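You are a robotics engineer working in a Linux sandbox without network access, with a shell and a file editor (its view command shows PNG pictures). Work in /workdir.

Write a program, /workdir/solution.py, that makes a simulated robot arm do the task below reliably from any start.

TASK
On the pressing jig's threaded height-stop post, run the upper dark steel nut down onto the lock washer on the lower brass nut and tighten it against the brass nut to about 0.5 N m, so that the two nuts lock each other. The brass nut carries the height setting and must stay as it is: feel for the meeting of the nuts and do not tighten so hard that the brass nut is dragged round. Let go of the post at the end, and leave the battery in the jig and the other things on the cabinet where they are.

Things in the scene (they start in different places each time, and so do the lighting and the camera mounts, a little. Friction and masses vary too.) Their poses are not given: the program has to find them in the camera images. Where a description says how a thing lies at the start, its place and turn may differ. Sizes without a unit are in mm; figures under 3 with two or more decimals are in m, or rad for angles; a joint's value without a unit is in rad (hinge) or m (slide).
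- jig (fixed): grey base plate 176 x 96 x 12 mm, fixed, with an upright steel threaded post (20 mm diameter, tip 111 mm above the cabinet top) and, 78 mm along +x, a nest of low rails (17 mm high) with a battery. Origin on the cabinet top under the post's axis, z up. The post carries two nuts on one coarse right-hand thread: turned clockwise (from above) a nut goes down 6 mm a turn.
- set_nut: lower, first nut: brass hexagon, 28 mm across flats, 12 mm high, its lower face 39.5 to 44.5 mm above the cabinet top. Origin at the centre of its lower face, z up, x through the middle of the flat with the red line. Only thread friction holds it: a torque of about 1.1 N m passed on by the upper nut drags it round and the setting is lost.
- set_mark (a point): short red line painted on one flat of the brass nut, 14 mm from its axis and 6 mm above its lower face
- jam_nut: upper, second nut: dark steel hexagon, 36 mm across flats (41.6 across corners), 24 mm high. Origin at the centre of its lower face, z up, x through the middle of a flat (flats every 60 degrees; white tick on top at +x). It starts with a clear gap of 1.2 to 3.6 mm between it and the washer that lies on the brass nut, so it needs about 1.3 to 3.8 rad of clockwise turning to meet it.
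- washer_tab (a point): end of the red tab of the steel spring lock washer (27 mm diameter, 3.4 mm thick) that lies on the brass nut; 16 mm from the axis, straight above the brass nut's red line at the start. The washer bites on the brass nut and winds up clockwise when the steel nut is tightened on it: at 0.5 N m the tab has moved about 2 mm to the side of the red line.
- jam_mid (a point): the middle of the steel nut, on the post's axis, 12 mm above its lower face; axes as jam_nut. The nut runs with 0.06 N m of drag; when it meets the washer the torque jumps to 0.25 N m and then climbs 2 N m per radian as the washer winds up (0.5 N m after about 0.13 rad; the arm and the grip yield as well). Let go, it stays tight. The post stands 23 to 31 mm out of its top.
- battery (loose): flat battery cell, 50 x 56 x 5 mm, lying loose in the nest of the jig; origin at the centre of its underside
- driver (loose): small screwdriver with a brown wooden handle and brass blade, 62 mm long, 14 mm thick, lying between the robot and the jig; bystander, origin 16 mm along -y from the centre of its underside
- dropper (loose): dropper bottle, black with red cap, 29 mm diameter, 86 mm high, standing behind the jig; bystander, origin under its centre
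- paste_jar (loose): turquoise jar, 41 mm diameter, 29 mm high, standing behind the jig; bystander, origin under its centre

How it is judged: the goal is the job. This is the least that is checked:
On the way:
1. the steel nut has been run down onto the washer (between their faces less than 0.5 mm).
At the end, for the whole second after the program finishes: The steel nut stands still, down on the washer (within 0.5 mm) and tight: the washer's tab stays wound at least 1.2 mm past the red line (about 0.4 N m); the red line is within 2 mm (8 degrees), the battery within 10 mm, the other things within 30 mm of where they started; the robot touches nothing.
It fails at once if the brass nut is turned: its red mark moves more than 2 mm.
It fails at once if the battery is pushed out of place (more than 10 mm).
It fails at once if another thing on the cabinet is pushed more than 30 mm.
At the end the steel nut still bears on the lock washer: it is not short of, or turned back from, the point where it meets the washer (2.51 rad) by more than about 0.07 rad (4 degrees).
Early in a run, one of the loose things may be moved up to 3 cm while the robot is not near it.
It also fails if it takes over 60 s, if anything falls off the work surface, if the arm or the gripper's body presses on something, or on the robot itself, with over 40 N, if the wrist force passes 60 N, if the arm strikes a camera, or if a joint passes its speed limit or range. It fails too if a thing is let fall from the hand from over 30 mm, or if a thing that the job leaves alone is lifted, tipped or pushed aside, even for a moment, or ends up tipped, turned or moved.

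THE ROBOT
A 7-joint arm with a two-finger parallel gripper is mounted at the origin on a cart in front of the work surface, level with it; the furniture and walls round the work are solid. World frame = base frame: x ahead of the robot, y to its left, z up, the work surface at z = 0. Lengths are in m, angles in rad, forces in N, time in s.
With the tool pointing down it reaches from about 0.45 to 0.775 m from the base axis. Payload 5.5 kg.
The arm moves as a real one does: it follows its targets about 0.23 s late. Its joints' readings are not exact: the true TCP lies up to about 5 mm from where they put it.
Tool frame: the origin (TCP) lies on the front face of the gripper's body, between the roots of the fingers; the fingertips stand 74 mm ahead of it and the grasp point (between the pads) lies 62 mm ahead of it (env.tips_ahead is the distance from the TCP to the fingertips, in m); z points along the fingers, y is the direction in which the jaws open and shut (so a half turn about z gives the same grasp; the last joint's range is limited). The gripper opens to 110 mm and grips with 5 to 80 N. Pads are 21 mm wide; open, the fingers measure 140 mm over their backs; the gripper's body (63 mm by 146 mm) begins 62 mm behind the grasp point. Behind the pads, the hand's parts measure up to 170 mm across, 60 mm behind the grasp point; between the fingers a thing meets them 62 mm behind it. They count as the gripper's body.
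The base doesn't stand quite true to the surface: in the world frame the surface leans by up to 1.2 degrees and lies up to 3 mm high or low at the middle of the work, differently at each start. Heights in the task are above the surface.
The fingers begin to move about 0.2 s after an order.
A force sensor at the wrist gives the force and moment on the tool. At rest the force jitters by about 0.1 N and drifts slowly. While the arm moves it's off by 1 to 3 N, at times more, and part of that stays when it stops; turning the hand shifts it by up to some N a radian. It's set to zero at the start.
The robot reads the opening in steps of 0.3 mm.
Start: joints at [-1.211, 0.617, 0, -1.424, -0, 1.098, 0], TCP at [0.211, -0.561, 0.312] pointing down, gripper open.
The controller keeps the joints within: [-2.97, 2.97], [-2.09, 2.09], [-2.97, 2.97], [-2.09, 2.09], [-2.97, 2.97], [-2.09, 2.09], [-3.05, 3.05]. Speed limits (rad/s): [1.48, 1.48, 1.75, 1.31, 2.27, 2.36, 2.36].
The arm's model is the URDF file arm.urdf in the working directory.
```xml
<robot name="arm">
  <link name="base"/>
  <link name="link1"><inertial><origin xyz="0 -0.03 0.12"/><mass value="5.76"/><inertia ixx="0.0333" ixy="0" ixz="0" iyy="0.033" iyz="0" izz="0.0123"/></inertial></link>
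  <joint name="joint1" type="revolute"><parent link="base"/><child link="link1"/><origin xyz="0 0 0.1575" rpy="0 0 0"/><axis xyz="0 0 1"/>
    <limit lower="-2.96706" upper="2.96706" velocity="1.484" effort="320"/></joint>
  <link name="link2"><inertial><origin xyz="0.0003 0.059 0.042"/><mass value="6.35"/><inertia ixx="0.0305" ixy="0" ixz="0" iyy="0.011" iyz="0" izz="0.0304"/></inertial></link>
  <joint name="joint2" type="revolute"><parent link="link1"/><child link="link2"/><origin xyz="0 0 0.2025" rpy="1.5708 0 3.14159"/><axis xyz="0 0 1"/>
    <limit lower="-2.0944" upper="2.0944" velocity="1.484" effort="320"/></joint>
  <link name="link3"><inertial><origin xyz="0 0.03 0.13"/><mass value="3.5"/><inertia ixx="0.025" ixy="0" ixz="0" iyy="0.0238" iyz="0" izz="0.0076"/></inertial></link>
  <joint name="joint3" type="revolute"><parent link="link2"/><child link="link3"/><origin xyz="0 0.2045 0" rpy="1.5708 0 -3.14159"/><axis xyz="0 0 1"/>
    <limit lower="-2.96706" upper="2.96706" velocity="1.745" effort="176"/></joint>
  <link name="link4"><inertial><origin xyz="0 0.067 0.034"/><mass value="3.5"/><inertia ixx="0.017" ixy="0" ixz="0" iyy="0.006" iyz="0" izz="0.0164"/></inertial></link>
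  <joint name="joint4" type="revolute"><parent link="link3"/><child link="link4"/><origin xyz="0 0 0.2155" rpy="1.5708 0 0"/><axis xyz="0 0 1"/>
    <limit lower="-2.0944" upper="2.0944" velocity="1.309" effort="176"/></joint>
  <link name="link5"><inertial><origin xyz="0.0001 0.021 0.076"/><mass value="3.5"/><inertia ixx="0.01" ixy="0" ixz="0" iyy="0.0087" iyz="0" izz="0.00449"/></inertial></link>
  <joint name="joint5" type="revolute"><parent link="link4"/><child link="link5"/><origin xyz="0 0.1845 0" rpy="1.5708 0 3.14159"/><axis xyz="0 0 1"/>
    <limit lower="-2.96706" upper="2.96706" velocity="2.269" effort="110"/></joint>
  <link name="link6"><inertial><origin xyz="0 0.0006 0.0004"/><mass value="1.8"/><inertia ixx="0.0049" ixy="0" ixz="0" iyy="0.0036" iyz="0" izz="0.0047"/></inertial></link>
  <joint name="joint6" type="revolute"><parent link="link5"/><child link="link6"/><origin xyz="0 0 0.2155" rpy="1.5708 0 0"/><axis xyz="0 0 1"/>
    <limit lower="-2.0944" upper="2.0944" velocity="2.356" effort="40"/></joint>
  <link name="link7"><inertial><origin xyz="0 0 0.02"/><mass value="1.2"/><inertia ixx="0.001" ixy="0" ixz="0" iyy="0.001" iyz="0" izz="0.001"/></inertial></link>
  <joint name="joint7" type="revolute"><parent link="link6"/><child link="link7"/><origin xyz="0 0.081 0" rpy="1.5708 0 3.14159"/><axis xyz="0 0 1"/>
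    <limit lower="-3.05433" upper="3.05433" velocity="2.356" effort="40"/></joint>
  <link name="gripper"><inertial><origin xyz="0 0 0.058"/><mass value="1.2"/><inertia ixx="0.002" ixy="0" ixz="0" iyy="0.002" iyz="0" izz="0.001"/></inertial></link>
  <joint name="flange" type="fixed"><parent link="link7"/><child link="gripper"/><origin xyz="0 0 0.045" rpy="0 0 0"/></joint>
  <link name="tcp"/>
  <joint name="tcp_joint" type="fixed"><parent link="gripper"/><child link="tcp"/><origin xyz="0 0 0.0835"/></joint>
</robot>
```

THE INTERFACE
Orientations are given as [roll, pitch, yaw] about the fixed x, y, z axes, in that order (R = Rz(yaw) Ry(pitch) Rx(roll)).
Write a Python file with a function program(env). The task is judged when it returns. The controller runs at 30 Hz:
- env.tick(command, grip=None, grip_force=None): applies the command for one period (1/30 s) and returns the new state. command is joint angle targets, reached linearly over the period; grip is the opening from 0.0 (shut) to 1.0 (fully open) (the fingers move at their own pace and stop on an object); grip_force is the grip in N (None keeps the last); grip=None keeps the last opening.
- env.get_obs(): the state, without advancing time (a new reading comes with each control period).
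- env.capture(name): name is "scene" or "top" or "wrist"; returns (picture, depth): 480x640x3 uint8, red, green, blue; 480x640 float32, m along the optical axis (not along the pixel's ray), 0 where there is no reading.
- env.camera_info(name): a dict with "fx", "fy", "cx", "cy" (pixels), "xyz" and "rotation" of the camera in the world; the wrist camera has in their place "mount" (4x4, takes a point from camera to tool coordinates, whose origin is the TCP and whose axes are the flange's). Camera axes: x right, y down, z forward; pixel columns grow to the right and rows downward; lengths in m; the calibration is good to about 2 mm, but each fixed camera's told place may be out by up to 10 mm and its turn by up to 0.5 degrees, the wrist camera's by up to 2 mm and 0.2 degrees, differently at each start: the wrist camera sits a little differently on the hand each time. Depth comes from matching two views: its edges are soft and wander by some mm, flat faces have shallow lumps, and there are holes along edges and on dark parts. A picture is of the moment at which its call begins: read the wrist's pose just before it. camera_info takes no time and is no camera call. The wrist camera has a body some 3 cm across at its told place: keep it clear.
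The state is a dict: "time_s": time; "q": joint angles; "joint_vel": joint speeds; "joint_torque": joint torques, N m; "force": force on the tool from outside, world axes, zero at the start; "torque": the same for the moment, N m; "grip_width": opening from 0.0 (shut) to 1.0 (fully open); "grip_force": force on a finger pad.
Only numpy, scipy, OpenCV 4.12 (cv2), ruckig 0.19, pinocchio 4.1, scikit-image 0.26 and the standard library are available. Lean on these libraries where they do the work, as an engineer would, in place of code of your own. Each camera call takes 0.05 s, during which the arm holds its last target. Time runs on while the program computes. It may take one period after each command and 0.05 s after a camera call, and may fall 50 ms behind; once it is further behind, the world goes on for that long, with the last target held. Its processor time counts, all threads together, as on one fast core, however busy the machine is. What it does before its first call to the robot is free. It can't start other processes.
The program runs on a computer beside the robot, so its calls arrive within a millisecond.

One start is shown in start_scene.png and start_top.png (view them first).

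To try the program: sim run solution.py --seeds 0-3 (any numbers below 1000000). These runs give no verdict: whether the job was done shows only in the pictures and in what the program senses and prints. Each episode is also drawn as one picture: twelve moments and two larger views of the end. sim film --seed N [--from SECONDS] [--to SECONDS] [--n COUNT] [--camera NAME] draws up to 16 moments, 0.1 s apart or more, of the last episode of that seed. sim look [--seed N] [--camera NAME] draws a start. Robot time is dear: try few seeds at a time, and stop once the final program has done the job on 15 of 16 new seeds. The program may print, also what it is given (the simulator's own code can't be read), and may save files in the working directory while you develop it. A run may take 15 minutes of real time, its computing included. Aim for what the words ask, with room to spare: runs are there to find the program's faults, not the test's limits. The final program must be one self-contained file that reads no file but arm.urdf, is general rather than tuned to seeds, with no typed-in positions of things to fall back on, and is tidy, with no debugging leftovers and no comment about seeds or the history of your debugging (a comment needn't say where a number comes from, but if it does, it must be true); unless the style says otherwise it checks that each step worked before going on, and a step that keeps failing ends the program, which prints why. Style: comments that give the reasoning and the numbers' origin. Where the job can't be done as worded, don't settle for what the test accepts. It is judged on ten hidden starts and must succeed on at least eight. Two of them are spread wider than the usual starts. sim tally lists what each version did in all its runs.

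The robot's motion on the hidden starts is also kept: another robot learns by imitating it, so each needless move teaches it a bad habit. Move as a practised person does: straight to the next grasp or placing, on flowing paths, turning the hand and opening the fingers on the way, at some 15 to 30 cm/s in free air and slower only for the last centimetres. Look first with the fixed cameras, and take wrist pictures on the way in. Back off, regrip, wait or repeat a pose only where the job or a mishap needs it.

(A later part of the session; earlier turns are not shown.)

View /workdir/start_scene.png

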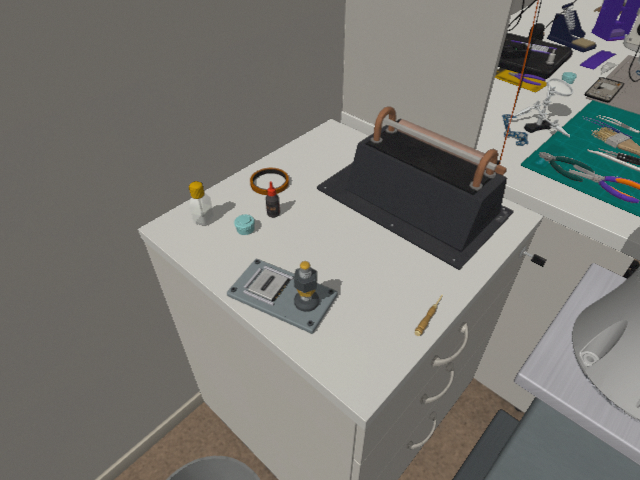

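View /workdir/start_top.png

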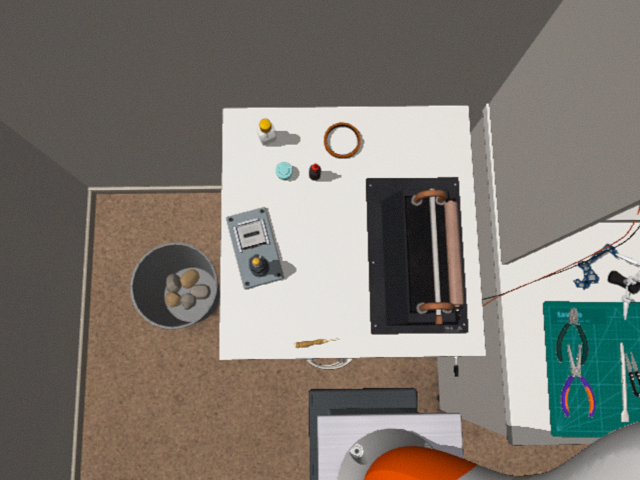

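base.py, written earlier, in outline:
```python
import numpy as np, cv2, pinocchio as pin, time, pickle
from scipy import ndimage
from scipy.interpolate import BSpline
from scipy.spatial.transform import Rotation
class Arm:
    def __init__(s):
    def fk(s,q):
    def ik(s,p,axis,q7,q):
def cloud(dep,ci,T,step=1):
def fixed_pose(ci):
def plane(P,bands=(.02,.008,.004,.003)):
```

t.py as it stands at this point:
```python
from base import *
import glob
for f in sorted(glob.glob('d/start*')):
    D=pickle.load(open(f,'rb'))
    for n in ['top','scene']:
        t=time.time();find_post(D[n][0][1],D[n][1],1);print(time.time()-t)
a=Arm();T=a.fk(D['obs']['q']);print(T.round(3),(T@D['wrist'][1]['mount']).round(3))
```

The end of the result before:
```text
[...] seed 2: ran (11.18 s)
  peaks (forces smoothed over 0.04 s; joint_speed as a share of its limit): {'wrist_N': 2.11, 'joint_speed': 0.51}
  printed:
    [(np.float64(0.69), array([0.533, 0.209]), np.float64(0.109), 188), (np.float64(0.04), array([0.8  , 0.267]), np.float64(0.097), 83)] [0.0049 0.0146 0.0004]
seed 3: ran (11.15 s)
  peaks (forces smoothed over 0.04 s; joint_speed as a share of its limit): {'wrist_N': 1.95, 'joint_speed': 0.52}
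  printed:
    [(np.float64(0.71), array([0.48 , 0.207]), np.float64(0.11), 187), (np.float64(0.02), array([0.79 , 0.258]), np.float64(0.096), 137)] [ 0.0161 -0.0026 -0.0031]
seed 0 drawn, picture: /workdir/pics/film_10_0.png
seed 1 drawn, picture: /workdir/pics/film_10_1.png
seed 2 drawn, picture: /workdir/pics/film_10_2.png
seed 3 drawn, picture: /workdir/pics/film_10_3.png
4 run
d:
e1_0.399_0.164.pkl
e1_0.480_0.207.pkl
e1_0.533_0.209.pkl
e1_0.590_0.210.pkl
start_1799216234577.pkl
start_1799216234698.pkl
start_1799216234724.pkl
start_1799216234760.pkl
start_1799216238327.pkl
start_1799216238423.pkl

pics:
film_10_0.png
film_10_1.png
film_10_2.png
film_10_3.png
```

```bash
cd /workdir; cat > t.py <<'E'
from base import *
import glob
a=Arm();rows=[]
for f in sorted(glob.glob('d/e1*')):
    D=pickle.load(open(f,'rb'));print([a.fk(o['q'])[:3,3].round(3).tolist() for o,_ in D['pics']])
    ps=D['pics'];r=[cv2.resize(ps[i][1][0][...,::-1],None,fx=.6,fy=.6) for i in (0,2)]
    im,dep=ps[-2][1];r.append(cv2.resize(im[130:370,260:500,::-1],(288,288)))
    z=cv2.applyColorMap(np.clip((dep-.15)/.16*255,0,255).astype(np.uint8),2);z[dep==0]=0;r.append(cv2.resize(z[130:370,260:500],(288,288)))
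    r.append(cv2.resize(ps[-1][1][0][130:370,260:500,::-1],(288,288)))
    rows.append(np.hstack(r))
cv2.imwrite('a.png',np.vstack(rows))
np.set_printoptions(precision=3,suppress=True,linewidth=150)
for l in D['L'][::8]:print('%.2f'%l['time_s'],l['q'][6].round(3),l['cmd'][6].round(3),l['force'],l['torque'],l['joint_torque'][6].round(3),round(l['grip_width'],3))
E
python t.py; python -c "import matplotlib"
```

View /workdir/a.png

View /workdir/pics/film_10_0.png

```text
[[0.419, 0.007, 0.319], [0.418, 0.068, 0.317], [0.41, 0.123, 0.308], [0.402, 0.156, 0.275], [0.4, 0.163, 0.236], [0.399, 0.164, 0.213], [0.399, 0.164, 0.203], [0.399, 0.164, 0.203]]
[[0.468, 0.049, 0.318], [0.478, 0.11, 0.315], [0.481, 0.165, 0.305], [0.481, 0.2, 0.274], [0.481, 0.206, 0.237], [0.48, 0.207, 0.216], [0.48, 0.207, 0.209], [0.48, 0.207, 0.209]]
[[0.494, 0.037, 0.319], [0.513, 0.095, 0.316], [0.526, 0.15, 0.309], [0.532, 0.195, 0.285], [0.533, 0.207, 0.248], [0.533, 0.209, 0.222], [0.533, 0.209, 0.211], [0.533, 0.209, 0.211]]
[[0.545, 0.071, 0.317], [0.568, 0.128, 0.312], [0.584, 0.179, 0.298], [0.589, 0.205, 0.262], [0.59, 0.209, 0.229], [0.59, 0.21, 0.212], [0.59, 0.21, 0.207], [0.59, 0.21, 0.207]]
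0.08 0.0 -0.0 [-0.045 -0.114  0.018] [ 0.001 -0.006  0.002] 0.006 1.001
0.35 -0.0 -0.001 [-0.359 -0.063  0.362] [-0.037  0.019 -0.003] -0.013 0.766
0.62 -0.005 -0.027 [-1.236 -0.734 -0.676] [-0.075  0.023 -0.007] -0.194 0.621
0.88 -0.052 -0.145 [-1.552 -1.673 -0.901] [-0.062  0.027  0.005] -0.522 0.619
1.15 -0.189 -0.353 [ 0.502 -0.017 -0.102] [-0.007  0.008  0.001] -0.47 0.619
1.42 -0.406 -0.622 [-1.568  0.058 -1.835] [ 0.015  0.032 -0.011] -0.337 0.619
1.68 -0.679 -0.925 [-1.253 -0.455 -0.546] [-0.003  0.038 -0.005] -0.205 0.619
1.95 -0.982 -1.239 [ 1.409 -0.437 -1.116] [ 0.01   0.019 -0.008] -0.045 0.619
2.22 -1.292 -1.537 [-2.801 -1.944  0.462] [ 0.001  0.047 -0.01 ] 0.082 0.619
2.48 -1.581 -1.795 [-1.528 -1.224 -0.677] [-0.02   0.018 -0.013] 0.209 0.619
2.75 -1.826 -1.988 [ 0.853  0.622 -1.962] [-0.033  0.008 -0.016] 0.343 0.619
3.02 -2.001 -2.09 [-1.16  -4.016  1.783] [-0.021 -0.008 -0.011] 0.489 0.619
3.33 -2.088 -2.1 [ 1.634  0.026 -1.086] [ 0.111 -0.075 -0.005] 0.256 0.619
3.65 -2.099 -2.1 [-0.866 -1.117 -0.174] [-0.009  0.001 -0.   ] 0.053 0.619
3.97 -2.1 -2.1 [-0.259 -0.081 -0.09 ] [ 0.041 -0.009 -0.01 ] 0.01 0.619
4.33 -2.1 -2.1 [-0.651 -0.803 -1.207] [-0.001  0.009 -0.006] -0.003 0.619
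4.65 -2.1 -2.1 [-0.046 -0.942 -0.348] [-0.015  0.011 -0.004] 0.008 0.619
4.92 -2.1 -2.1 [-0.113 -0.84   0.009] [-0.01   0.002 -0.009] 0.019 0.619
5.18 -2.1 -2.1 [-0.218 -0.931 -0.184] [-0.006  0.005 -0.   ] -0.002 0.619
5.50 -2.091 -2.03 [-0.507 -1.263 -0.1  ] [-0.008  0.008 -0.002] 0.689 0.619
5.77 -1.97 -1.783 [ 0.372 -1.345  0.226] [-0.012  0.005 -0.   ] 0.689 0.619
6.03 -1.732 -1.517 [-0.081 -0.801  0.163] [-0.001  0.    -0.01 ] 0.103 0.619
6.30 -1.469 -1.25 [-1.294 -1.751  0.089] [-0.002  0.018 -0.001] 0.041 0.619
6.57 -1.203 -0.983 [-1.611 -1.773 -0.32 ] [-0.004  0.017 -0.013] 0.012 0.619
6.83 -0.936 -0.717 [-0.106 -1.291  0.261] [ 0.001  0.013 -0.012] 0.021 0.619
7.10 -0.67 -0.45 [-0.522 -0.174  0.761] [-0.001  0.02  -0.009] 0.027 0.619
7.37 -0.403 -0.183 [-0.337 -0.355  0.275] [ 0.001  0.019 -0.017] 0.024 0.619
7.63 -0.136 0.083 [-1.07  -0.193 -0.506] [ 0.021  0.026 -0.012] 0.011 0.619
7.90 0.13 0.35 [-0.617  0.75   0.689] [ 0.019  0.009 -0.003] 0.024 0.619
8.17 0.397 0.617 [-1.624 -0.197  0.251] [ 0.017  0.018 -0.009] 0.024 0.619
8.43 0.664 0.883 [-1.411 -0.743  0.11 ] [0.015 0.014 0.   ] 0.032 0.619
8.70 0.93 1.15 [-0.633 -0.779  0.37 ] [ 0.025  0.014 -0.003] 0.014 0.619
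8.97 1.197 1.417 [-1.031 -1.246  1.015] [0.017 0.016 0.   ] 0.027 0.619
9.23 1.44 1.563 [-0.499  0.238 -0.276] [ 0.022  0.012 -0.014] -0.825 0.619
9.50 1.547 1.567 [-0.273  0.047 -0.217] [ 0.024 -0.011  0.001] -0.418 0.619
9.77 1.564 1.567 [-0.291 -0.174 -0.072] [0.016 0.002 0.001] -0.067 0.619
Traceback (most recent call last):
  File "<string>", line 1, in <module>
    import matplotlib
ModuleNotFoundError: No module named 'matplotlib'
```

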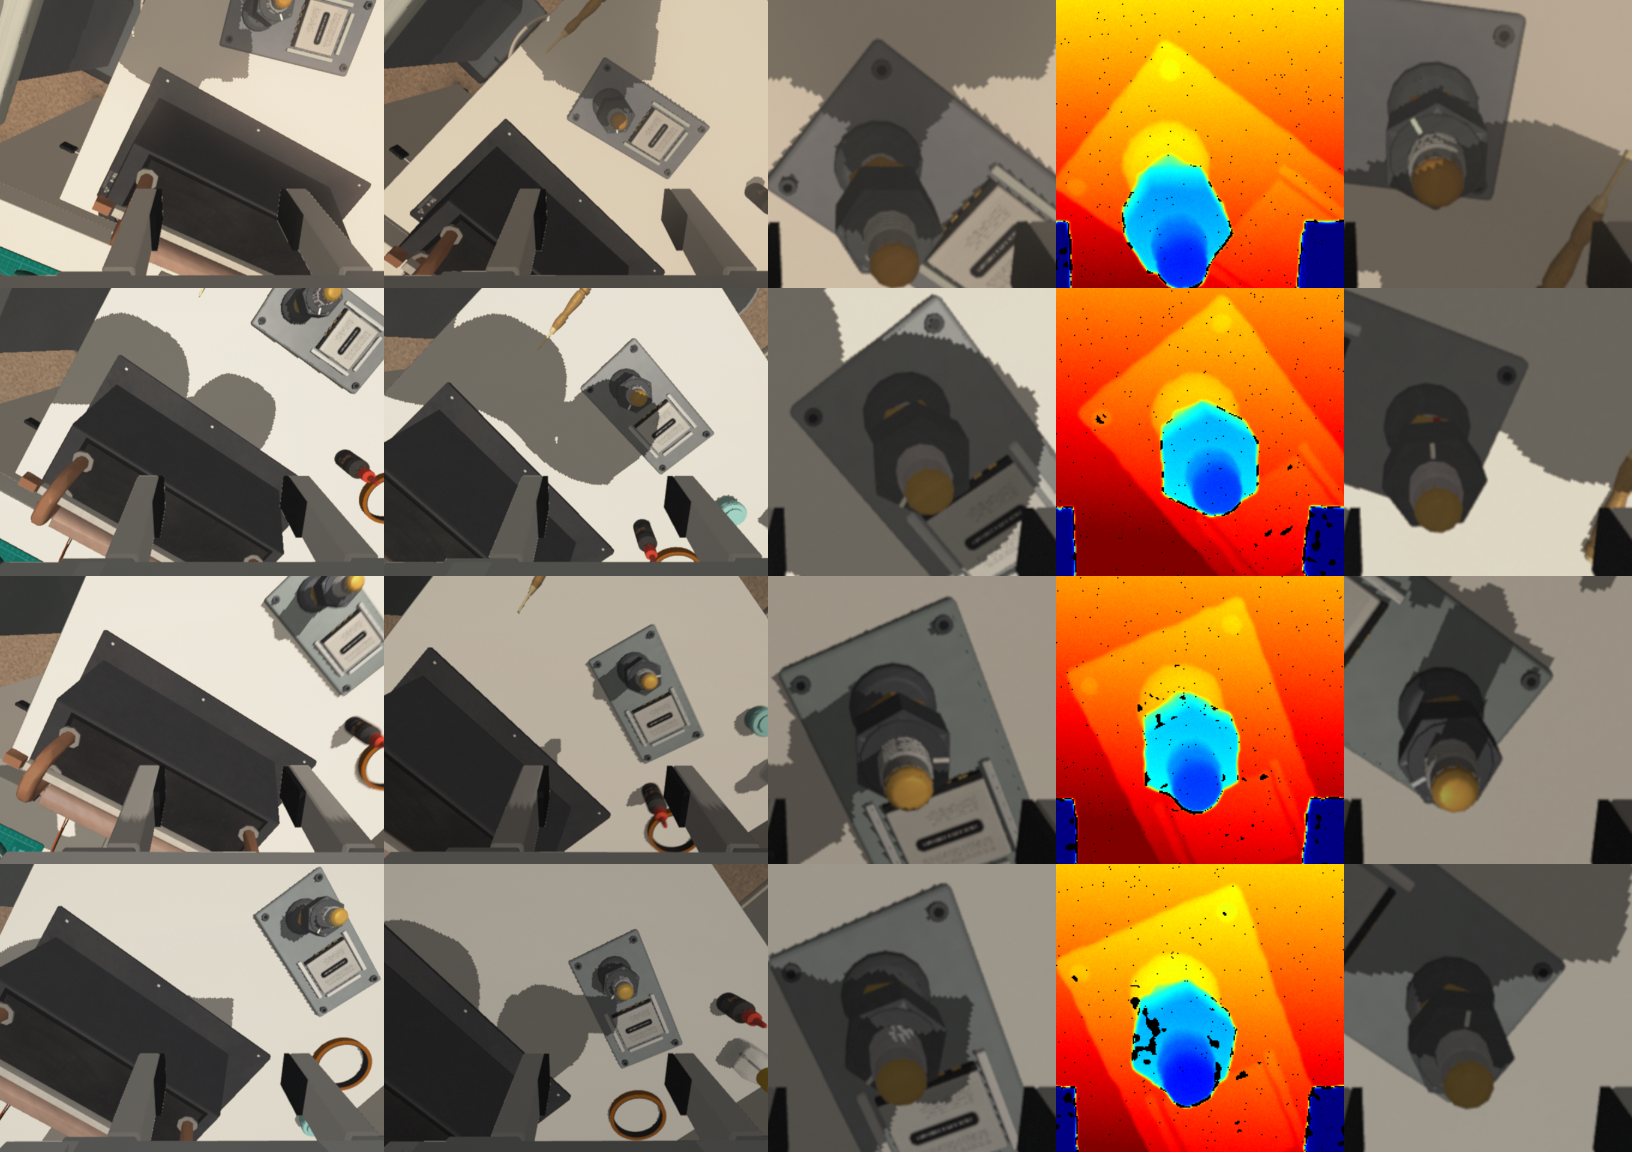

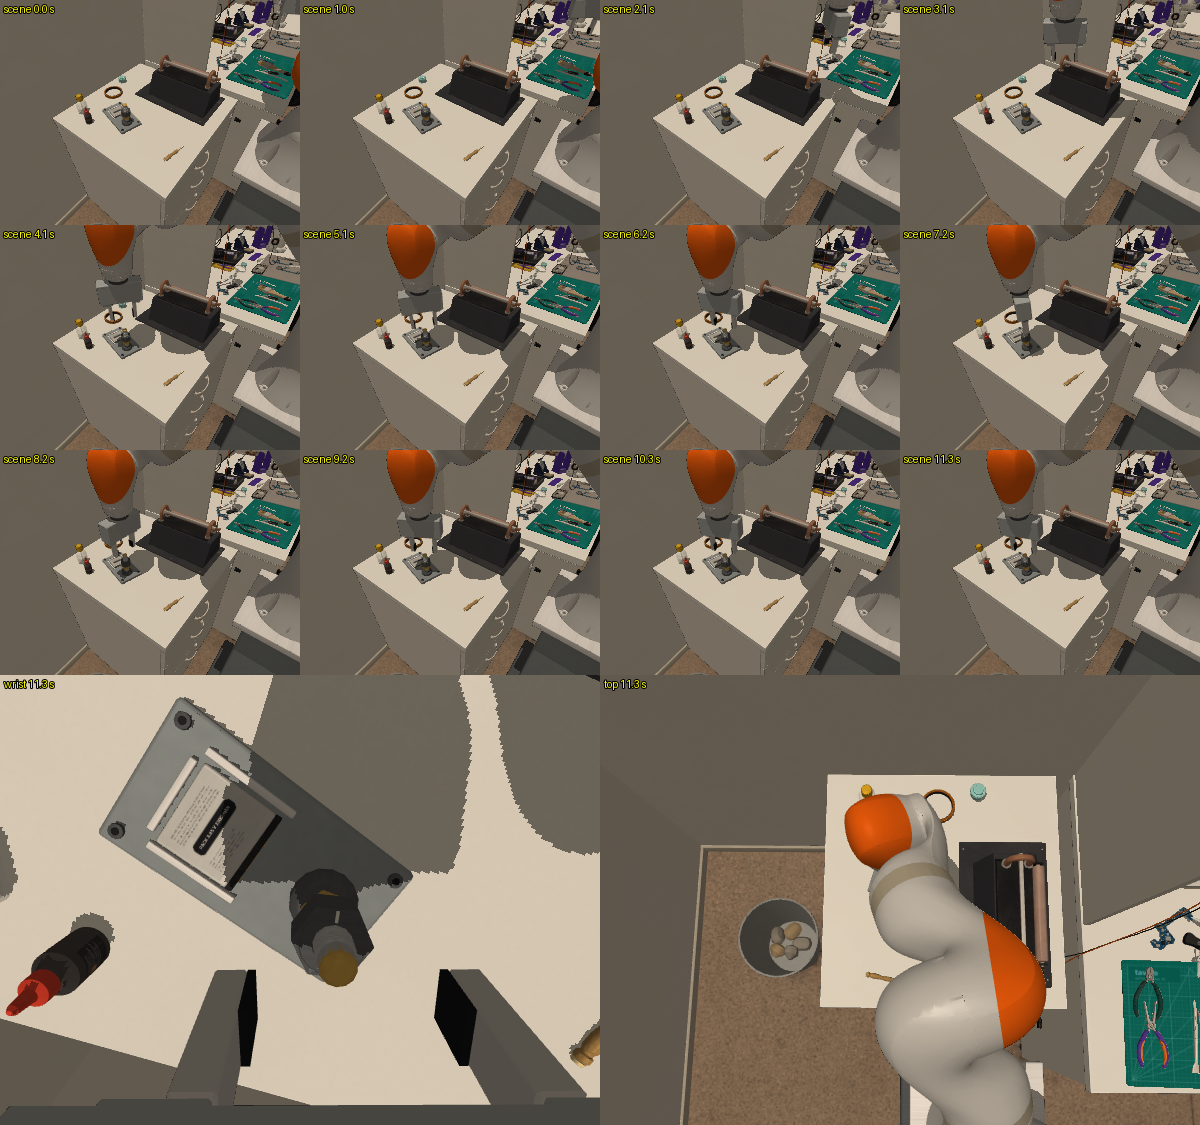

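```bash
cd /workdir; cat > fit.py <<'E'
from base import *
from scipy.optimize import least_squares
def fit_nut(depth,ci,T,guess,dbg=None):
    P=cloud(depth,ci,T,6);d=np.hypot(*(P[:,:2]-guess[:2]).T)
    P=P[(d<.2)&(np.abs(P[:,2]-guess[2])<.03)]
    A=np.c_[P[:,:2]-guess[:2],np.ones(len(P))];c=np.array([0,0,np.percentile(P[:,2],30)])
    for b in (.008,.005,.003,.002,.0015):
        k=np.abs(A@c-P[:,2])<b;c=np.linalg.lstsq(A[k],P[k,2],rcond=None)[0]
    up=np.r_[-c[:2],1];up/=np.linalg.norm(up)
    B=np.eye(4);ex=np.cross([0,1,0],up);ex/=np.linalg.norm(ex);B[:3,:3]=np.c_[ex,np.cross(up,ex),up];B[:3,3]=[*guess[:2],c[2]]
    C=np.linalg.inv(B)@T
    m=np.linalg.inv(C)@[0,0,.075,1];u0=int(ci['cx']+ci['fx']*m[0]/m[2]);v0=int(ci['cy']+ci['fy']*m[1]/m[2]);w=int(ci['fx']*.055/m[2])
    sl=np.s_[max(v0-w,0):min(v0+w,480),max(u0-w,0):min(u0+w,640)]
    v,u=np.mgrid[sl];d=depth[sl]
    d=d[tuple(ndimage.distance_transform_edt(d==0,return_distances=False,return_indices=True))]
    ray=np.stack([(u-ci['cx'])/ci['fx'],(v-ci['cy'])/ci['fy'],np.ones(u.shape)],-1)@C[:3,:3].T
    X=C[:3,3]+ray*d[...,None];h=X[...,2]
    tip=(np.abs(h-.111)<.004)&(np.hypot(X[...,0],X[...,1])<.045)
    if tip.sum()<50:return
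    xy=np.median(X[tip][:,:2],0);r=np.linalg.norm(X[...,:2]-xy,axis=-1)
    top=np.median(h[(r>.012)&(r<.017)&(h>.074)&(h<.094)])
    mask=((h>.048)&(h<.12)&(r<.04)).astype(np.uint8)
    ct=max(cv2.findContours(mask,cv2.RETR_EXTERNAL,cv2.CHAIN_APPROX_NONE)[0],key=len)[::2,0]
    R=ray[ct[:,1],ct[:,0]];sl_=R[:,:2]/R[:,2:]
    at=lambda zs:C[:2,3]+sl_[:,None]*(zs[:,None]-C[2,3])
    N=at(np.linspace(top-.023,top-.001,7));Pp=at(np.linspace(top,.109,7))
    def res(x):
        a=x[2]+np.arange(3)*np.pi/3
        dn=np.abs((N-x[:2])@np.array([np.cos(a),np.sin(a)])).max(-1).min(-1)-.018
        dp=np.linalg.norm(Pp-x[:2],axis=-1).min(-1)-.010
        return (np.minimum(dn,dp)-x[3])*1e3
    a0=min(np.arange(12)*np.pi/36,key=lambda a:np.abs(res(np.r_[xy,a,0])).mean())
    s=least_squares(res,np.r_[xy,a0,0],loss='soft_l1',f_scale=.4,x_scale=[1e-3,1e-3,.05,1e-3],max_nfev=15,ftol=1e-4)
    x=s.x
    if dbg is not None:
        im=dbg.copy();a=x[2]+np.pi/6+np.arange(6)*np.pi/3
        im[ct[:,1]+sl[0].start,ct[:,0]+sl[1].start]=(0,0,255)
        im=cv2.resize(im,None,fx=2,fy=2)
        for z in(top,top-.024):
            p=np.c_[x[0]+.0208*np.cos(a),x[1]+.0208*np.sin(a),np.full(6,z),np.ones(6)]@np.linalg.inv(C).T
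            cv2.polylines(im,[(2*np.c_[ci['cx']+ci['fx']*p[:,0]/p[:,2],ci['cy']+ci['fy']*p[:,1]/p[:,2]]+.5).round().astype(np.int32)],True,(0,255,0))
        dbg=cv2.getRectSubPix(im,(300,300),(2*u0,2*v0))
    return (B@[x[0],x[1],top,1])[:3]*1e3,np.degrees(x[2])%60,x[3]*1e3,np.median(np.abs(s.fun)),top*1e3,np.median(h[tip])*1e3,(xy-x[:2])*1e3,np.degrees(up[:2]),dbg
if __name__=='__main__':
    import glob
    a=Arm();rows=[];np.set_printoptions(precision=2,suppress=True,linewidth=170)
    for f in sorted(glob.glob('d/e1*')):
        D=pickle.load(open(f,'rb'));print(f);row=[]
        for o,(im,dep) in D['pics'][1:]:
            t=time.time();T=a.fk(o['q'])@D['wi']['mount'];r=fit_nut(dep,D['wi'],T,D['post']);t=time.time()-t
            if r is None: print(None);row.append(np.zeros((300,300,3),np.uint8));continue
            print(r[0],np.array(r[1:6]),r[6],r[7],'%.3f'%t);row.append(fit_nut(dep,D['wi'],T,D['post'],cv2.convertScaleAbs(im[...,::-1],alpha=1.8))[-1])
        rows.append(np.hstack([row[i] for i in (0,1,3,5,6)]))
    cv2.imwrite('a.png',np.vstack(rows))
E
OMP_NUM_THREADS=1 python fit.py
```

View /workdir/a.png

```text
d/e1_0.399_0.164.pkl
[412.8  152.71  88.74] [ 20.71  -0.45   0.25  85.26 109.6 ] [-0.94 -0.82] [ 0.46 -0.16] 0.011
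[413.02 152.95  88.53] [ 22.5   -0.57   0.26  85.3  109.65] [-1.46  0.32] [ 0.51 -0.23] 0.009
[412.27 153.07  88.13] [ 21.49  -0.53   0.37  85.12 109.48] [-1.49  0.56] [ 0.55 -0.23] 0.009
[411.71 153.42  87.85] [ 20.19  -0.61   0.5   84.97 109.58] [-1.14  0.47] [ 0.53 -0.22] 0.014
[411.47 153.41  87.93] [ 20.58  -0.67   0.58  85.09 109.68] [-0.68  0.29] [ 0.52 -0.23] 0.015
[411.08 153.49  87.8 ] [ 19.42  -0.64   0.7   84.97 109.72] [-0.55  0.23] [ 0.5  -0.22] 0.015
[415.12 156.27  88.07] [ 21.61  -0.29   0.3   85.23 109.69] [ 0.5  -1.15] [ 0.47 -0.27] 0.012
d/e1_0.480_0.207.pkl
[488.09 217.02  84.34] [ 57.76  -0.24   0.22  86.13 109.92] [-1.   -0.59] [-1.57 -0.55] 0.009
[487.61 217.48  84.09] [ 57.19  -0.17   0.28  86.06 109.94] [-1.24 -0.28] [-1.54 -0.59] 0.008
[487.53 217.05  83.97] [ 58.76  -0.23   0.21  86.01 109.95] [-1.65  0.58] [-1.51 -0.62] 0.009
[487.18 217.11  83.81] [ 59.18  -0.34   0.29  85.86 109.91] [-1.52  0.58] [-1.52 -0.61] 0.011
[487.14 217.27  84.  ] [ 57.03  -0.33   0.41  85.96 109.98] [-1.39  0.52] [-1.54 -0.59] 0.012
[486.75 217.3   83.88] [ 57.02  -0.39   0.3   85.87 110.07] [-1.28  0.44] [-1.53 -0.59] 0.013
[488.67 217.6   83.93] [ 58.03  -0.42   0.46  85.88 109.97] [ 0.95 -1.15] [-1.68 -0.7 ] 0.016
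d/e1_0.533_0.209.pkl
[538.86 210.95  84.83] [ 55.35  -0.44   0.26  82.6  109.53] [-1.24 -0.37] [-0.74 -1.14] 0.009
[538.62 211.95  84.37] [ 55.32  -0.34   0.28  82.49 109.57] [-1.26 -0.54] [-0.7 -1.2] 0.008
[538.3  211.98  84.13] [ 55.57  -0.37   0.24  82.67 109.46] [-0.9   0.52] [-0.67 -1.24] 0.008
[538.04 212.25  83.72] [ 54.55  -0.54   0.37  82.41 109.45] [-1.1   0.38] [-0.67 -1.22] 0.010
[537.97 212.07  83.8 ] [ 55.45  -0.56   0.36  82.52 109.56] [-1.48  0.34] [-0.7  -1.23] 0.012
[537.46 212.17  83.59] [ 55.59  -0.61   0.47  82.36 109.61] [-1.25  0.18] [-0.69 -1.22] 0.011
[537.53 213.85  83.66] [ 54.22  -0.47   0.38  82.44 109.52] [ 0.84 -0.92] [-0.59 -1.05] 0.011
d/e1_0.590_0.210.pkl
[591.74 210.24  85.7 ] [ 42.59  -0.33   0.33  80.74 109.8 ] [-1.61 -0.37] [-0.34 -0.82] 0.009
[591.68 210.79  85.45] [ 45.02  -0.51   0.25  80.66 109.81] [-1.27  0.11] [-0.34 -0.84] 0.007
[591.22 210.72  85.35] [ 40.    -0.64   0.45  80.68 109.74] [-1.38  0.72] [-0.34 -0.85] 0.011
[591.04 210.81  85.33] [ 43.05  -0.5    0.36  80.59 109.74] [-1.41  0.38] [-0.35 -0.85] 0.011
[590.76 210.91  85.29] [ 44.43  -0.51   0.41  80.56 109.76] [-1.12  0.52] [-0.35 -0.84] 0.013
[590.8  210.9   85.29] [ 43.38  -0.43   0.58  80.6  109.83] [-1.27  0.56] [-0.34 -0.84] 0.013
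[590.94 212.14  85.35] [ 42.43  -0.51   0.36  80.66 109.75] [ 0.61 -1.36] [-0.6  -1.02] 0.012
```

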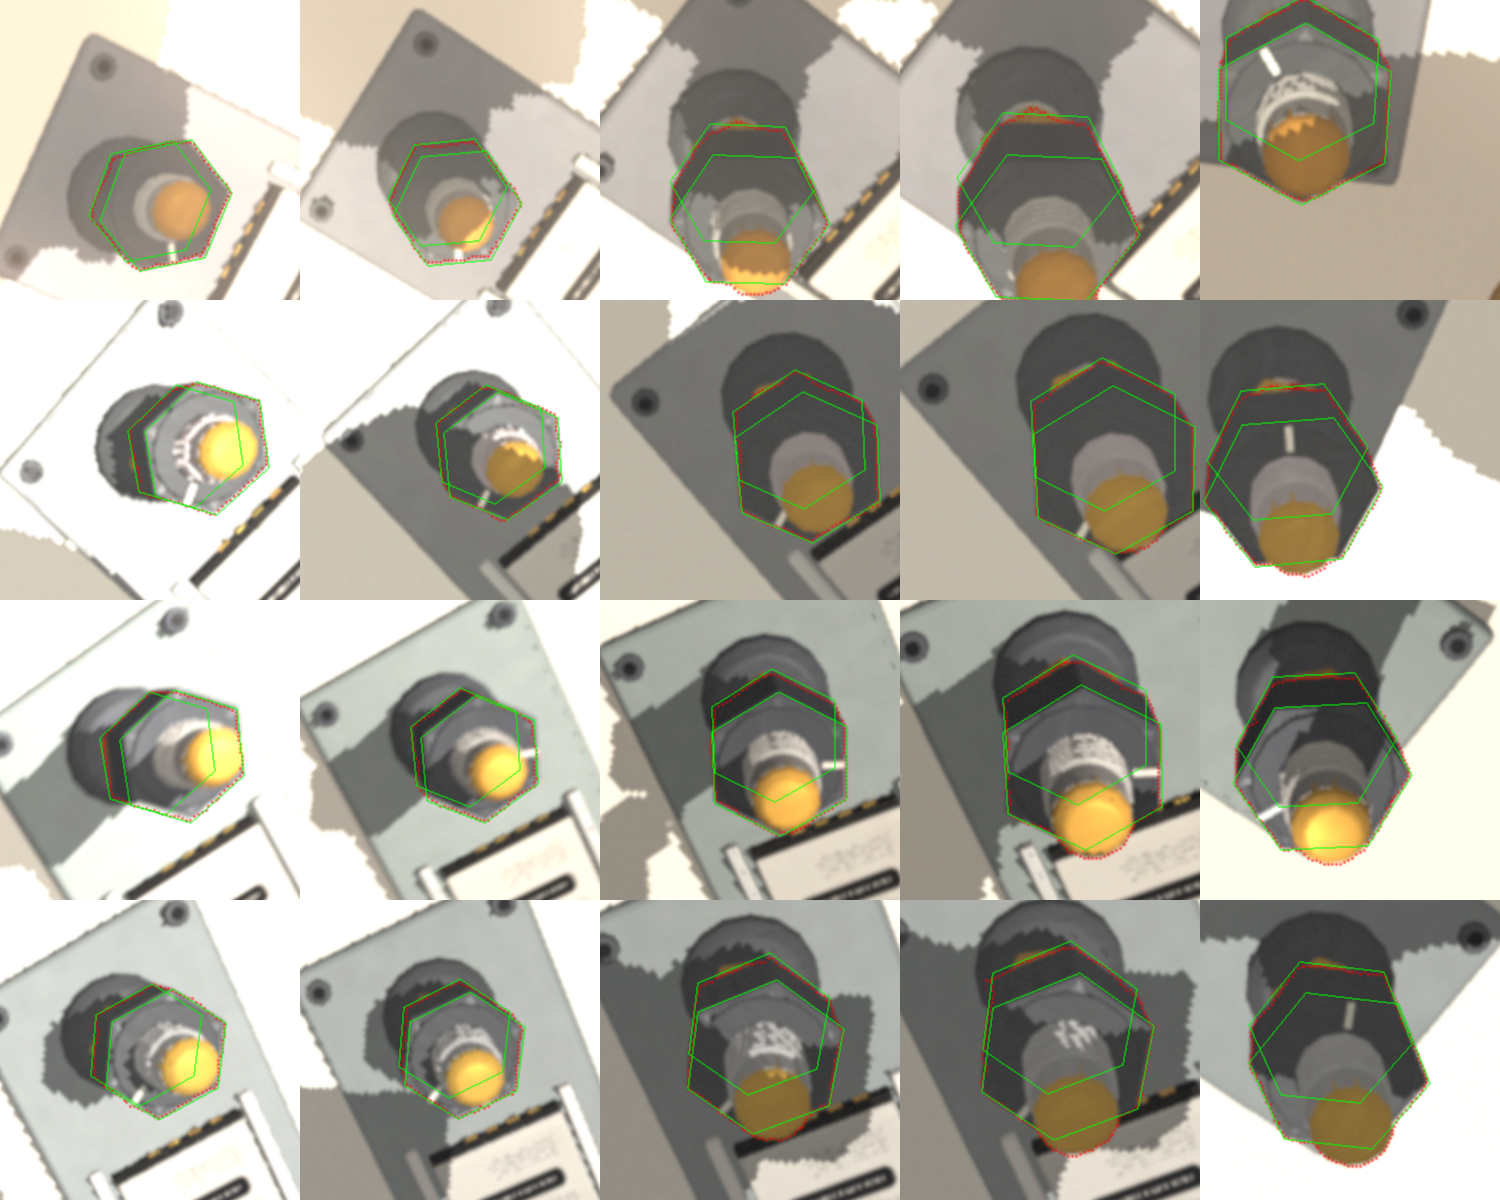

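```bash
cd /workdir; cat > solution.py <<'E'
"""Run the steel jam nut down its post and lock it against the brass nut at 0.5 N m.

A fixed camera finds the post, the wrist camera measures the nut on the way in, and the
hand grips two flats from above.  With the last joint wound back beforehand, one stroke of
it covers the whole run-down; the wrist sensor feels the meeting and the tightening.
Units: m, rad, N, s.
"""
from collections import namedtuple

import cv2
import numpy as np
import pinocchio as pin
import ruckig
from scipy import ndimage
from scipy.interpolate import BSpline
from scipy.optimize import least_squares
from scipy.spatial.transform import Rotation

# Robot, from its description.
DT = 1 / 30
FULL_OPENING = 0.110
GRASP_AHEAD = 0.062
LAST_JOINT_END = 2.95           # 0.1 short of the controller's limit

# Jig and nut, from the task.
PLATE_HEIGHT = 0.012
POST_HEIGHT = 0.111
POST_RADIUS = 0.010
NUT_FLATS = 0.036
NUT_HEIGHT = 0.024
NUT_TOP = POST_HEIGHT - 0.027   # the post stands 23 to 31 mm out of the nut
FLAT_STEP = np.pi / 3
LEAD = 0.006 / (2 * np.pi)      # descent per radian
TIGHT = 0.5

WOUND_BACK = -2.0
OPENING = 0.060
GRIP_FORCE = 40.0

Nut = namedtuple("Nut", "top up yaw")


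class Failure(Exception):
    pass


def smoothstep(x):
    x = np.clip(x, 0.0, 1.0)
    return x * x * (3 - 2 * x)


def wrap_flats(angle):
    return (angle + FLAT_STEP / 2) % FLAT_STEP - FLAT_STEP / 2


class Glide:
    def __init__(self, start, speed, acceleration, jerk):
        n = len(start)
        self.otg = ruckig.Ruckig(n, DT)
        self.input, self.output = ruckig.InputParameter(n), ruckig.OutputParameter(n)
        self.input.current_position = list(start)
        self.input.max_velocity = list(speed)
        self.input.max_acceleration = list(acceleration)
        self.input.max_jerk = list(jerk)
        self.done = False

    def step(self, goal, speed=None):
        self.input.target_position = list(goal)
        if speed is not None:
            self.input.max_velocity = list(speed)
        self.done = self.otg.update(self.input, self.output) == ruckig.Result.Finished
        self.output.pass_to_input(self.input)
        return np.array(self.output.new_position)


class Arm:
    PLACING_JOINTS = [0, 1, 3, 4, 5]

    def __init__(self, env):
        self.model = pin.buildModelFromUrdf("arm.urdf")
        self.data = self.model.createData()
        self.tcp = self.model.getFrameId("tcp")
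        self.env = env
        self.obs = env.get_obs()
        self.q = np.array(self.obs["q"])
        pose = self.pose(self.q)
        self.point = pose[:3, 3] + GRASP_AHEAD * pose[:3, 2]
        self.up = -pose[:3, 2]

    def pose(self, q):
        pin.framesForwardKinematics(self.model, self.data, np.asarray(q))
        return self.data.oMf[self.tcp].homogeneous.copy()

    def solve(self, point, up, spin):
        q = self.q.copy()
        q[6] = spin
        for _ in range(30):
            pose = self.pose(q)
            error = np.r_[point + GRASP_AHEAD * up - pose[:3, 3], np.cross(up, pose[:3, 2])[:2]]
            if np.abs(error).max() < 1e-6:
                return q
            jacobian = pin.computeFrameJacobian(self.model, self.data, q, self.tcp,
                                                pin.LOCAL_WORLD_ALIGNED)
            step = np.linalg.solve(jacobian[:5, self.PLACING_JOINTS], error)
            q[self.PLACING_JOINTS] += np.clip(step, -0.3, 0.3)
        raise Failure("the pose is out of reach")

    def command(self, point, up, spin, opening=None, grip_force=None):
        self.q = self.solve(point, up, spin)
        self.point, self.up = point, up
        grip = None if opening is None else opening / FULL_OPENING
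        self.obs = self.env.tick(self.q, grip, grip_force)


def fit_surface(points, level):
    rows = np.c_[points[:, :2], np.ones(len(points))]
    plane = np.array([0.0, 0.0, level])
    for band in (0.012, 0.006, 0.004, 0.003, 0.002):
        near = np.abs(rows @ plane - points[:, 2]) < band
        plane = np.linalg.lstsq(rows[near], points[near, 2], rcond=None)[0]
    return plane


def pixel_rays(info, window):
    v, u = np.mgrid[window]
    return np.stack([(u - info["cx"]) / info["fx"], (v - info["cy"]) / info["fy"], np.ones(u.shape)], -1)


def cloud(depth, info, camera, stride):
    window = np.s_[0:depth.shape[0]:stride, 0:depth.shape[1]:stride]
    points = pixel_rays(info, window) * depth[window][..., None]
    return points[depth[window] > 0] @ camera[:3, :3].T + camera[:3, 3]


def find_post(env, name):
    info = env.camera_info(name)
    camera = np.eye(4)
    camera[:3, :3] = Rotation.from_euler("xyz", info["rotation"]).as_matrix()
    camera[:3, 3] = info["xyz"]
    points = cloud(env.capture(name)[1], info, camera, 1)
    points = points[(np.hypot(points[:, 0], points[:, 1]) < 0.85) & (points[:, 0] > 0.25) & (points[:, 2] > -0.05)]
    plane = fit_surface(points[::7], np.median(points[np.abs(points[:, 2]) < 0.03, 2]))
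    height = points[:, 2] - points[:, :2] @ plane[:2] - plane[2]
    tall = height > 0.065
    cells = ((points[tall, :2] - points[:, :2].min(0)) / 0.006).astype(int)
    grid = np.zeros(cells.max(0) + 1, bool)
    grid[tuple(cells.T)] = True
    labels = ndimage.label(grid, np.ones((3, 3)))[0][tuple(cells.T)]
    best, foot = 0.3, None
    for label in np.flatnonzero(np.bincount(labels) >= 25):
        blob = points[tall][labels == label, :2]
        peak = np.percentile(height[tall][labels == label], 97)
        if np.ptp(blob, axis=0).max() > 0.09 or abs(peak - POST_HEIGHT) > 0.02:
            continue
        xy = np.median(blob, 0)
        distance = np.hypot(*(points[:, :2] - xy).T)
        ring = height[(distance > 0.030) & (distance < 0.045)]
        on_plate = np.mean(np.abs(ring - PLATE_HEIGHT) < 0.006)
        if on_plate > best:
            best, foot = on_plate, np.r_[xy, xy @ plane[:2] + plane[2]]
    return foot


def measure_nut(depth, info, camera, foot):
    points = cloud(depth, info, camera, 6) - foot
    points = points[(np.hypot(points[:, 0], points[:, 1]) < 0.2) & (np.abs(points[:, 2]) < 0.03)]
    if len(points) < 300:
        return None
    plane = fit_surface(points, np.percentile(points[:, 2], 30))
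    up = np.r_[-plane[:2], 1.0]
    up /= np.linalg.norm(up)
    surface = np.eye(4)
    surface[:3, :3] = Rotation.align_vectors(up, [0, 0, 1])[0].as_matrix()
    surface[:3, 3] = foot + [0, 0, plane[2]]
    camera = np.linalg.inv(surface) @ camera
    eye = camera[:3, 3]

    x, y, z = camera[:3, :3].T @ ([0, 0, NUT_TOP] - eye)
    u, v, half = (int(k) for k in (info["cx"] + info["fx"] * x / z, info["cy"] + info["fy"] * y / z, info["fx"] * 0.055 / z))
    if not (0 < u < depth.shape[1] and 0 < v < depth.shape[0]):
        return None
    window = np.s_[max(v - half, 0):min(v + half, depth.shape[0]), max(u - half, 0):min(u + half, depth.shape[1])]
    patch = depth[window]
    patch = patch[tuple(ndimage.distance_transform_edt(patch == 0, return_distances=False, return_indices=True))]
    rays = pixel_rays(info, window) @ camera[:3, :3].T
    points = eye + rays * patch[..., None]
    height = points[..., 2]

    tip = (np.abs(height - POST_HEIGHT) < 0.004) & (np.hypot(points[..., 0], points[..., 1]) < 0.045)
    if tip.sum() < 50:
        return None
    centre = np.median(points[tip][:, :2], 0)
    radius = np.linalg.norm(points[..., :2] - centre, axis=-1)
    face = (radius > 0.012) & (radius < 0.017) & (np.abs(height - NUT_TOP) < 0.010)
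    if face.sum() < 30:
        return None
    top = np.median(height[face])

    mask = (height > 0.048) & (height < POST_HEIGHT + 0.01) & (radius < 0.04)
    outline = max(cv2.findContours(mask.astype(np.uint8), cv2.RETR_EXTERNAL, cv2.CHAIN_APPROX_NONE)[0], key=len)[::2, 0]
    edge = rays[outline[:, 1], outline[:, 0]]
    slope = (edge[:, :2] / edge[:, 2:])[:, None]
    past_nut = eye[:2] + slope * (np.linspace(top - NUT_HEIGHT + 0.001, top - 0.001, 7)[:, None] - eye[2])
    past_post = eye[:2] + slope * (np.linspace(top, POST_HEIGHT - 0.002, 7)[:, None] - eye[2])

    def miss(guess):
        normals = guess[2] + FLAT_STEP * np.arange(3)
        nut = np.abs((past_nut - guess[:2]) @ np.array([np.cos(normals), np.sin(normals)])).max(-1)
        post = np.linalg.norm(past_post - guess[:2], axis=-1)
        return 1000 * (np.minimum(nut.min(-1) - NUT_FLATS / 2, post.min(-1) - POST_RADIUS) - guess[3])

    guess = min((np.r_[centre, yaw, 0] for yaw in np.arange(12) * FLAT_STEP / 12), key=lambda g: np.abs(miss(g)).mean())
    fit = least_squares(miss, guess, loss="soft_l1", f_scale=0.4, x_scale=[1e-3, 1e-3, 0.05, 1e-3], ftol=1e-4, max_nfev=15)
    if np.median(np.abs(fit.fun)) > 0.9 or abs(fit.x[3]) > 0.0015:
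        return None
    return Nut((surface @ [*fit.x[:2], top, 1])[:3], up, fit.x[2])


def swing_path(start, goal):
    bearing0, bearing1 = np.arctan2(start[1], start[0]), np.arctan2(goal[1], goal[0])
    reach0, reach1 = np.hypot(*start[:2]), np.hypot(*goal[:2])
    R, Z = 0.41, 0.26
    knots = np.array([
        [bearing0, reach0, start[2]],
        [bearing0 + 0.2, R + 0.05, Z],
        [bearing0 + 0.5, R, Z],
        [bearing0 + 0.95, R, Z],
        [bearing1 - 0.15, 0.25 * R + 0.75 * reach1, Z],
        [bearing1, reach1, Z - 0.03],
        [bearing1, reach1, goal[2] + 0.10],
        [bearing1, reach1, goal[2] + 0.05],
        [bearing1, reach1, goal[2]]])
    spline = BSpline(np.r_[0, 0, 0, np.linspace(0, 1, len(knots) - 2), 1, 1, 1], knots, 3)
    bearing, reach, z = spline(np.linspace(0, 1, 800)).T
    path = np.c_[reach * np.cos(bearing), reach * np.sin(bearing), z]
    return path, np.r_[0, np.cumsum(np.linalg.norm(np.diff(path, axis=0), axis=1))]


def approach(arm, foot):
    env, info = arm.env, arm.env.camera_info("wrist")
    goal = foot + [0, 0, NUT_TOP - NUT_HEIGHT / 2]
    path, run = swing_path(arm.point, goal)
    length, spin0 = run[-1], arm.q[6]
    along = Glide([0.0], [0.28], [0.5], [2.5])
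    trim = Glide(np.zeros(6), [0.06] * 3 + [0.1] * 2 + [1.2], [0.25] * 3 + [0.4] * 2 + [4.0], [2.0] * 3 + [3.0] * 2 + [25.0])
    wanted, views, looks, s = np.zeros(6), [], [0.21, 0.16, 0.11, 0.07], 0.0
    while not (along.done and trim.done):
        s = along.step([length], [0.28 if length - s > 0.17 else 0.15 if length - s > 0.06 else 0.08])[0]
        offset = trim.step(wanted)
        point = np.array([np.interp(s, run, axis) for axis in path.T]) + offset[:3]
        up = np.r_[offset[3:5], np.sqrt(1 - offset[3:5] @ offset[3:5])]
        spin = spin0 + (WOUND_BACK - spin0) * smoothstep(s / (length - 0.2)) + offset[5]
        arm.command(point, up, spin, OPENING)
        if looks and length - s < looks[0]:
            looks.pop(0)
            camera = arm.pose(env.get_obs()["q"]) @ info["mount"]
            nut = measure_nut(env.capture("wrist")[1], info, camera, foot)
            print(arm.obs["time_s"], nut)
            if nut:
                views.append(nut)
                middle = nut.top - (NUT_HEIGHT / 2 - 0.001) * nut.up
                jaws = arm.pose(arm.solve(middle, nut.up, WOUND_BACK + wanted[5]))[:3, 1]
                yaw = np.angle(sum(np.exp(6j * view.yaw) for view in views)) / 6
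                wanted = np.r_[middle - goal, nut.up[:2], wanted[5] + wrap_flats(np.arctan2(jaws[1], jaws[0]) - yaw)]


def program(env):
    arm = Arm(env)
    foot = find_post(env, "top")
    approach(arm, foot)
E
cat > wrap.py <<'E'
_program=program
def program(env):
    import pickle,time
    class W:
        def __init__(s):s.L=[];s.pics=[];s.g=None;s.gf=None
        def __getattr__(s,n):return getattr(env,n)
        def tick(s,q,grip=None,grip_force=None):
            o=env.tick(q,grip,grip_force)
            if grip is not None:s.g=grip
            if grip_force is not None:s.gf=grip_force
            s.L.append(dict(o,cmd=np.array(q),g=s.g,gf=s.gf));return o
        def capture(s,n):
            o=env.get_obs();r=env.capture(n);s.pics.append((n,o,r,env.camera_info(n)));return r
    w=W()
    try:_program(w)
    finally:
        k='%.4f'%env.camera_info('top')['xyz'][0];print('log',k)
        pickle.dump(dict(L=w.L,pics=w.pics),open('d/r_%s.pkl'%k,'wb'))
E
cat > e2t.py <<'E'

def program(env):
    arm = Arm(env)
    foot = find_post(env, "top")
    approach(arm, foot)
    p,up,spin=arm.point.copy(),arm.up,arm.q[6]
    F=[]
    for k in range(10):
        arm.command(p,up,spin);F.append(np.r_[arm.obs['force'],arm.obs['torque']])
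    z=np.mean(F[-3:],0)
    def go(w,gf):
        nonlocal p,spin
        f=arm.obs['force']-z[:3];n=np.linalg.norm(f)
        f=f*max(0,1-1.0/max(n,1e-6))
        p=p+np.clip(f*1e-4,-.004,.004)*DT-up*LEAD*w*DT;spin+=w*DT
        arm.command(p,up,spin,0,gf)
        return (arm.obs['torque']-z[3:])@up
    for k in range(30):go(0,12)
    for k in range(20):go(0,40)
    for k in range(300):
        if abs(go(.5*min(1,k/8),40))>.18:break
    for k in range(25):t=go(0,40)
    for k in range(100):
        if abs(go(.05,40))>.5:break
    for k in range(20):go(0,40)
    for k in range(20):arm.command(p,up,spin,.06)
    for k in range(30):arm.command(p+up*.08*smoothstep(k/29),up,spin)
E
cat solution.py e2t.py wrap.py > e2.py; sim run e2.py --seeds 1-2
cat > show.py <<'E'
import sys,pickle,numpy as np
from base import Arm
a=Arm();np.set_printoptions(precision=2,suppress=True,linewidth=190,floatmode='fixed',sign=' ')
L=pickle.load(open('d/r_%s.pkl'%sys.argv[1],'rb'))['L'];t0,t1,st=float(sys.argv[2]),float(sys.argv[3]),int(sys.argv[4])
L=[l for l in L if t0<=l['time_s']<=t1];P0=a.fk(L[0]['cmd'])[:3,3]
for l in L[::st]:
    T=a.fk(l['q']);C=a.fk(l['cmd']);R=T[:3,:3]
    print('%.2f q7 %.3f %.3f'%(l['time_s'],l['q'][6],l['cmd'][6]),'c',(C[:3,3]-P0)*1e3,'e',(T[:3,3]-C[:3,3])*1e3,'Ft',R.T@l['force'],'Mt',R.T@l['torque'],'w %.1f gf %.0f'%(l['grip_width']*110,l['grip_force']))
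E
```

```text
seed 1: ran (16.08 s)
  peaks (forces smoothed over 0.04 s; joint_speed as a share of its limit): {'wrist_N': 11.9, 'joint_speed': 0.49}
  printed:
    2.9833 Nut(top=array([0.41266985, 0.15286261, 0.08890129]), up=array([ 0.0082959 , -0.00322938,  0.99996037]), yaw=np.float64(0.37683505934292205))
    3.2333 Nut(top=array([0.41260497, 0.1530303 , 0.08867254]), up=array([ 0.00895731, -0.0036924 ,  0.99995307]), yaw=np.float64(0.38435602705574157))
    3.45 Nut(top=array([0.41233633, 0.15324667, 0.08830464]), up=array([ 0.00936175, -0.00414741,  0.99994758]), yaw=np.float64(0.39712141416782626))
    3.7333 Nut(top=array([0.41153737, 0.15339161, 0.08780991]), up=array([ 0.00994883, -0.0043112 ,  0.99994122]), yaw=np.float64(0.38293142132596036))
    log 0.3131
seed 2: ran (17.43 s, 0.05 s of it while the program computed)
  peaks (forces smoothed over 0.04 s; joint_speed as a share of its limit): {'wrist_N': 5.54, 'joint_speed': 0.45}
  printed:
    3.2667 Nut(top=array([0.53859649, 0.21088344, 0.08485491]), up=array([-0.01354974, -0.01981783,  0.99971179]), yaw=np.float64(0.9373690591193492))
    3.4833 Nut(top=array([0.53870789, 0.2116402 , 0.08454209]), up=array([-0.01272445, -0.02086502,  0.99970133]), yaw=np.float64(0.9236519464243719))
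    3.7333 Nut(top=array([0.53858373, 0.21204278, 0.0840765 ]), up=array([-0.01207003, -0.02136243,  0.99969894]), yaw=np.float64(0.9358311538884388))
    4.05 Nut(top=array([0.53800835, 0.21206585, 0.08369654]), up=array([-0.01190077, -0.02135801,  0.99970106]), yaw=np.float64(0.9609470961194294))
    log 0.2755
seed 1 drawn, picture: /workdir/pics/film_12_1.png
seed 2 drawn, picture: /workdir/pics/film_12_2.png
2 run
```

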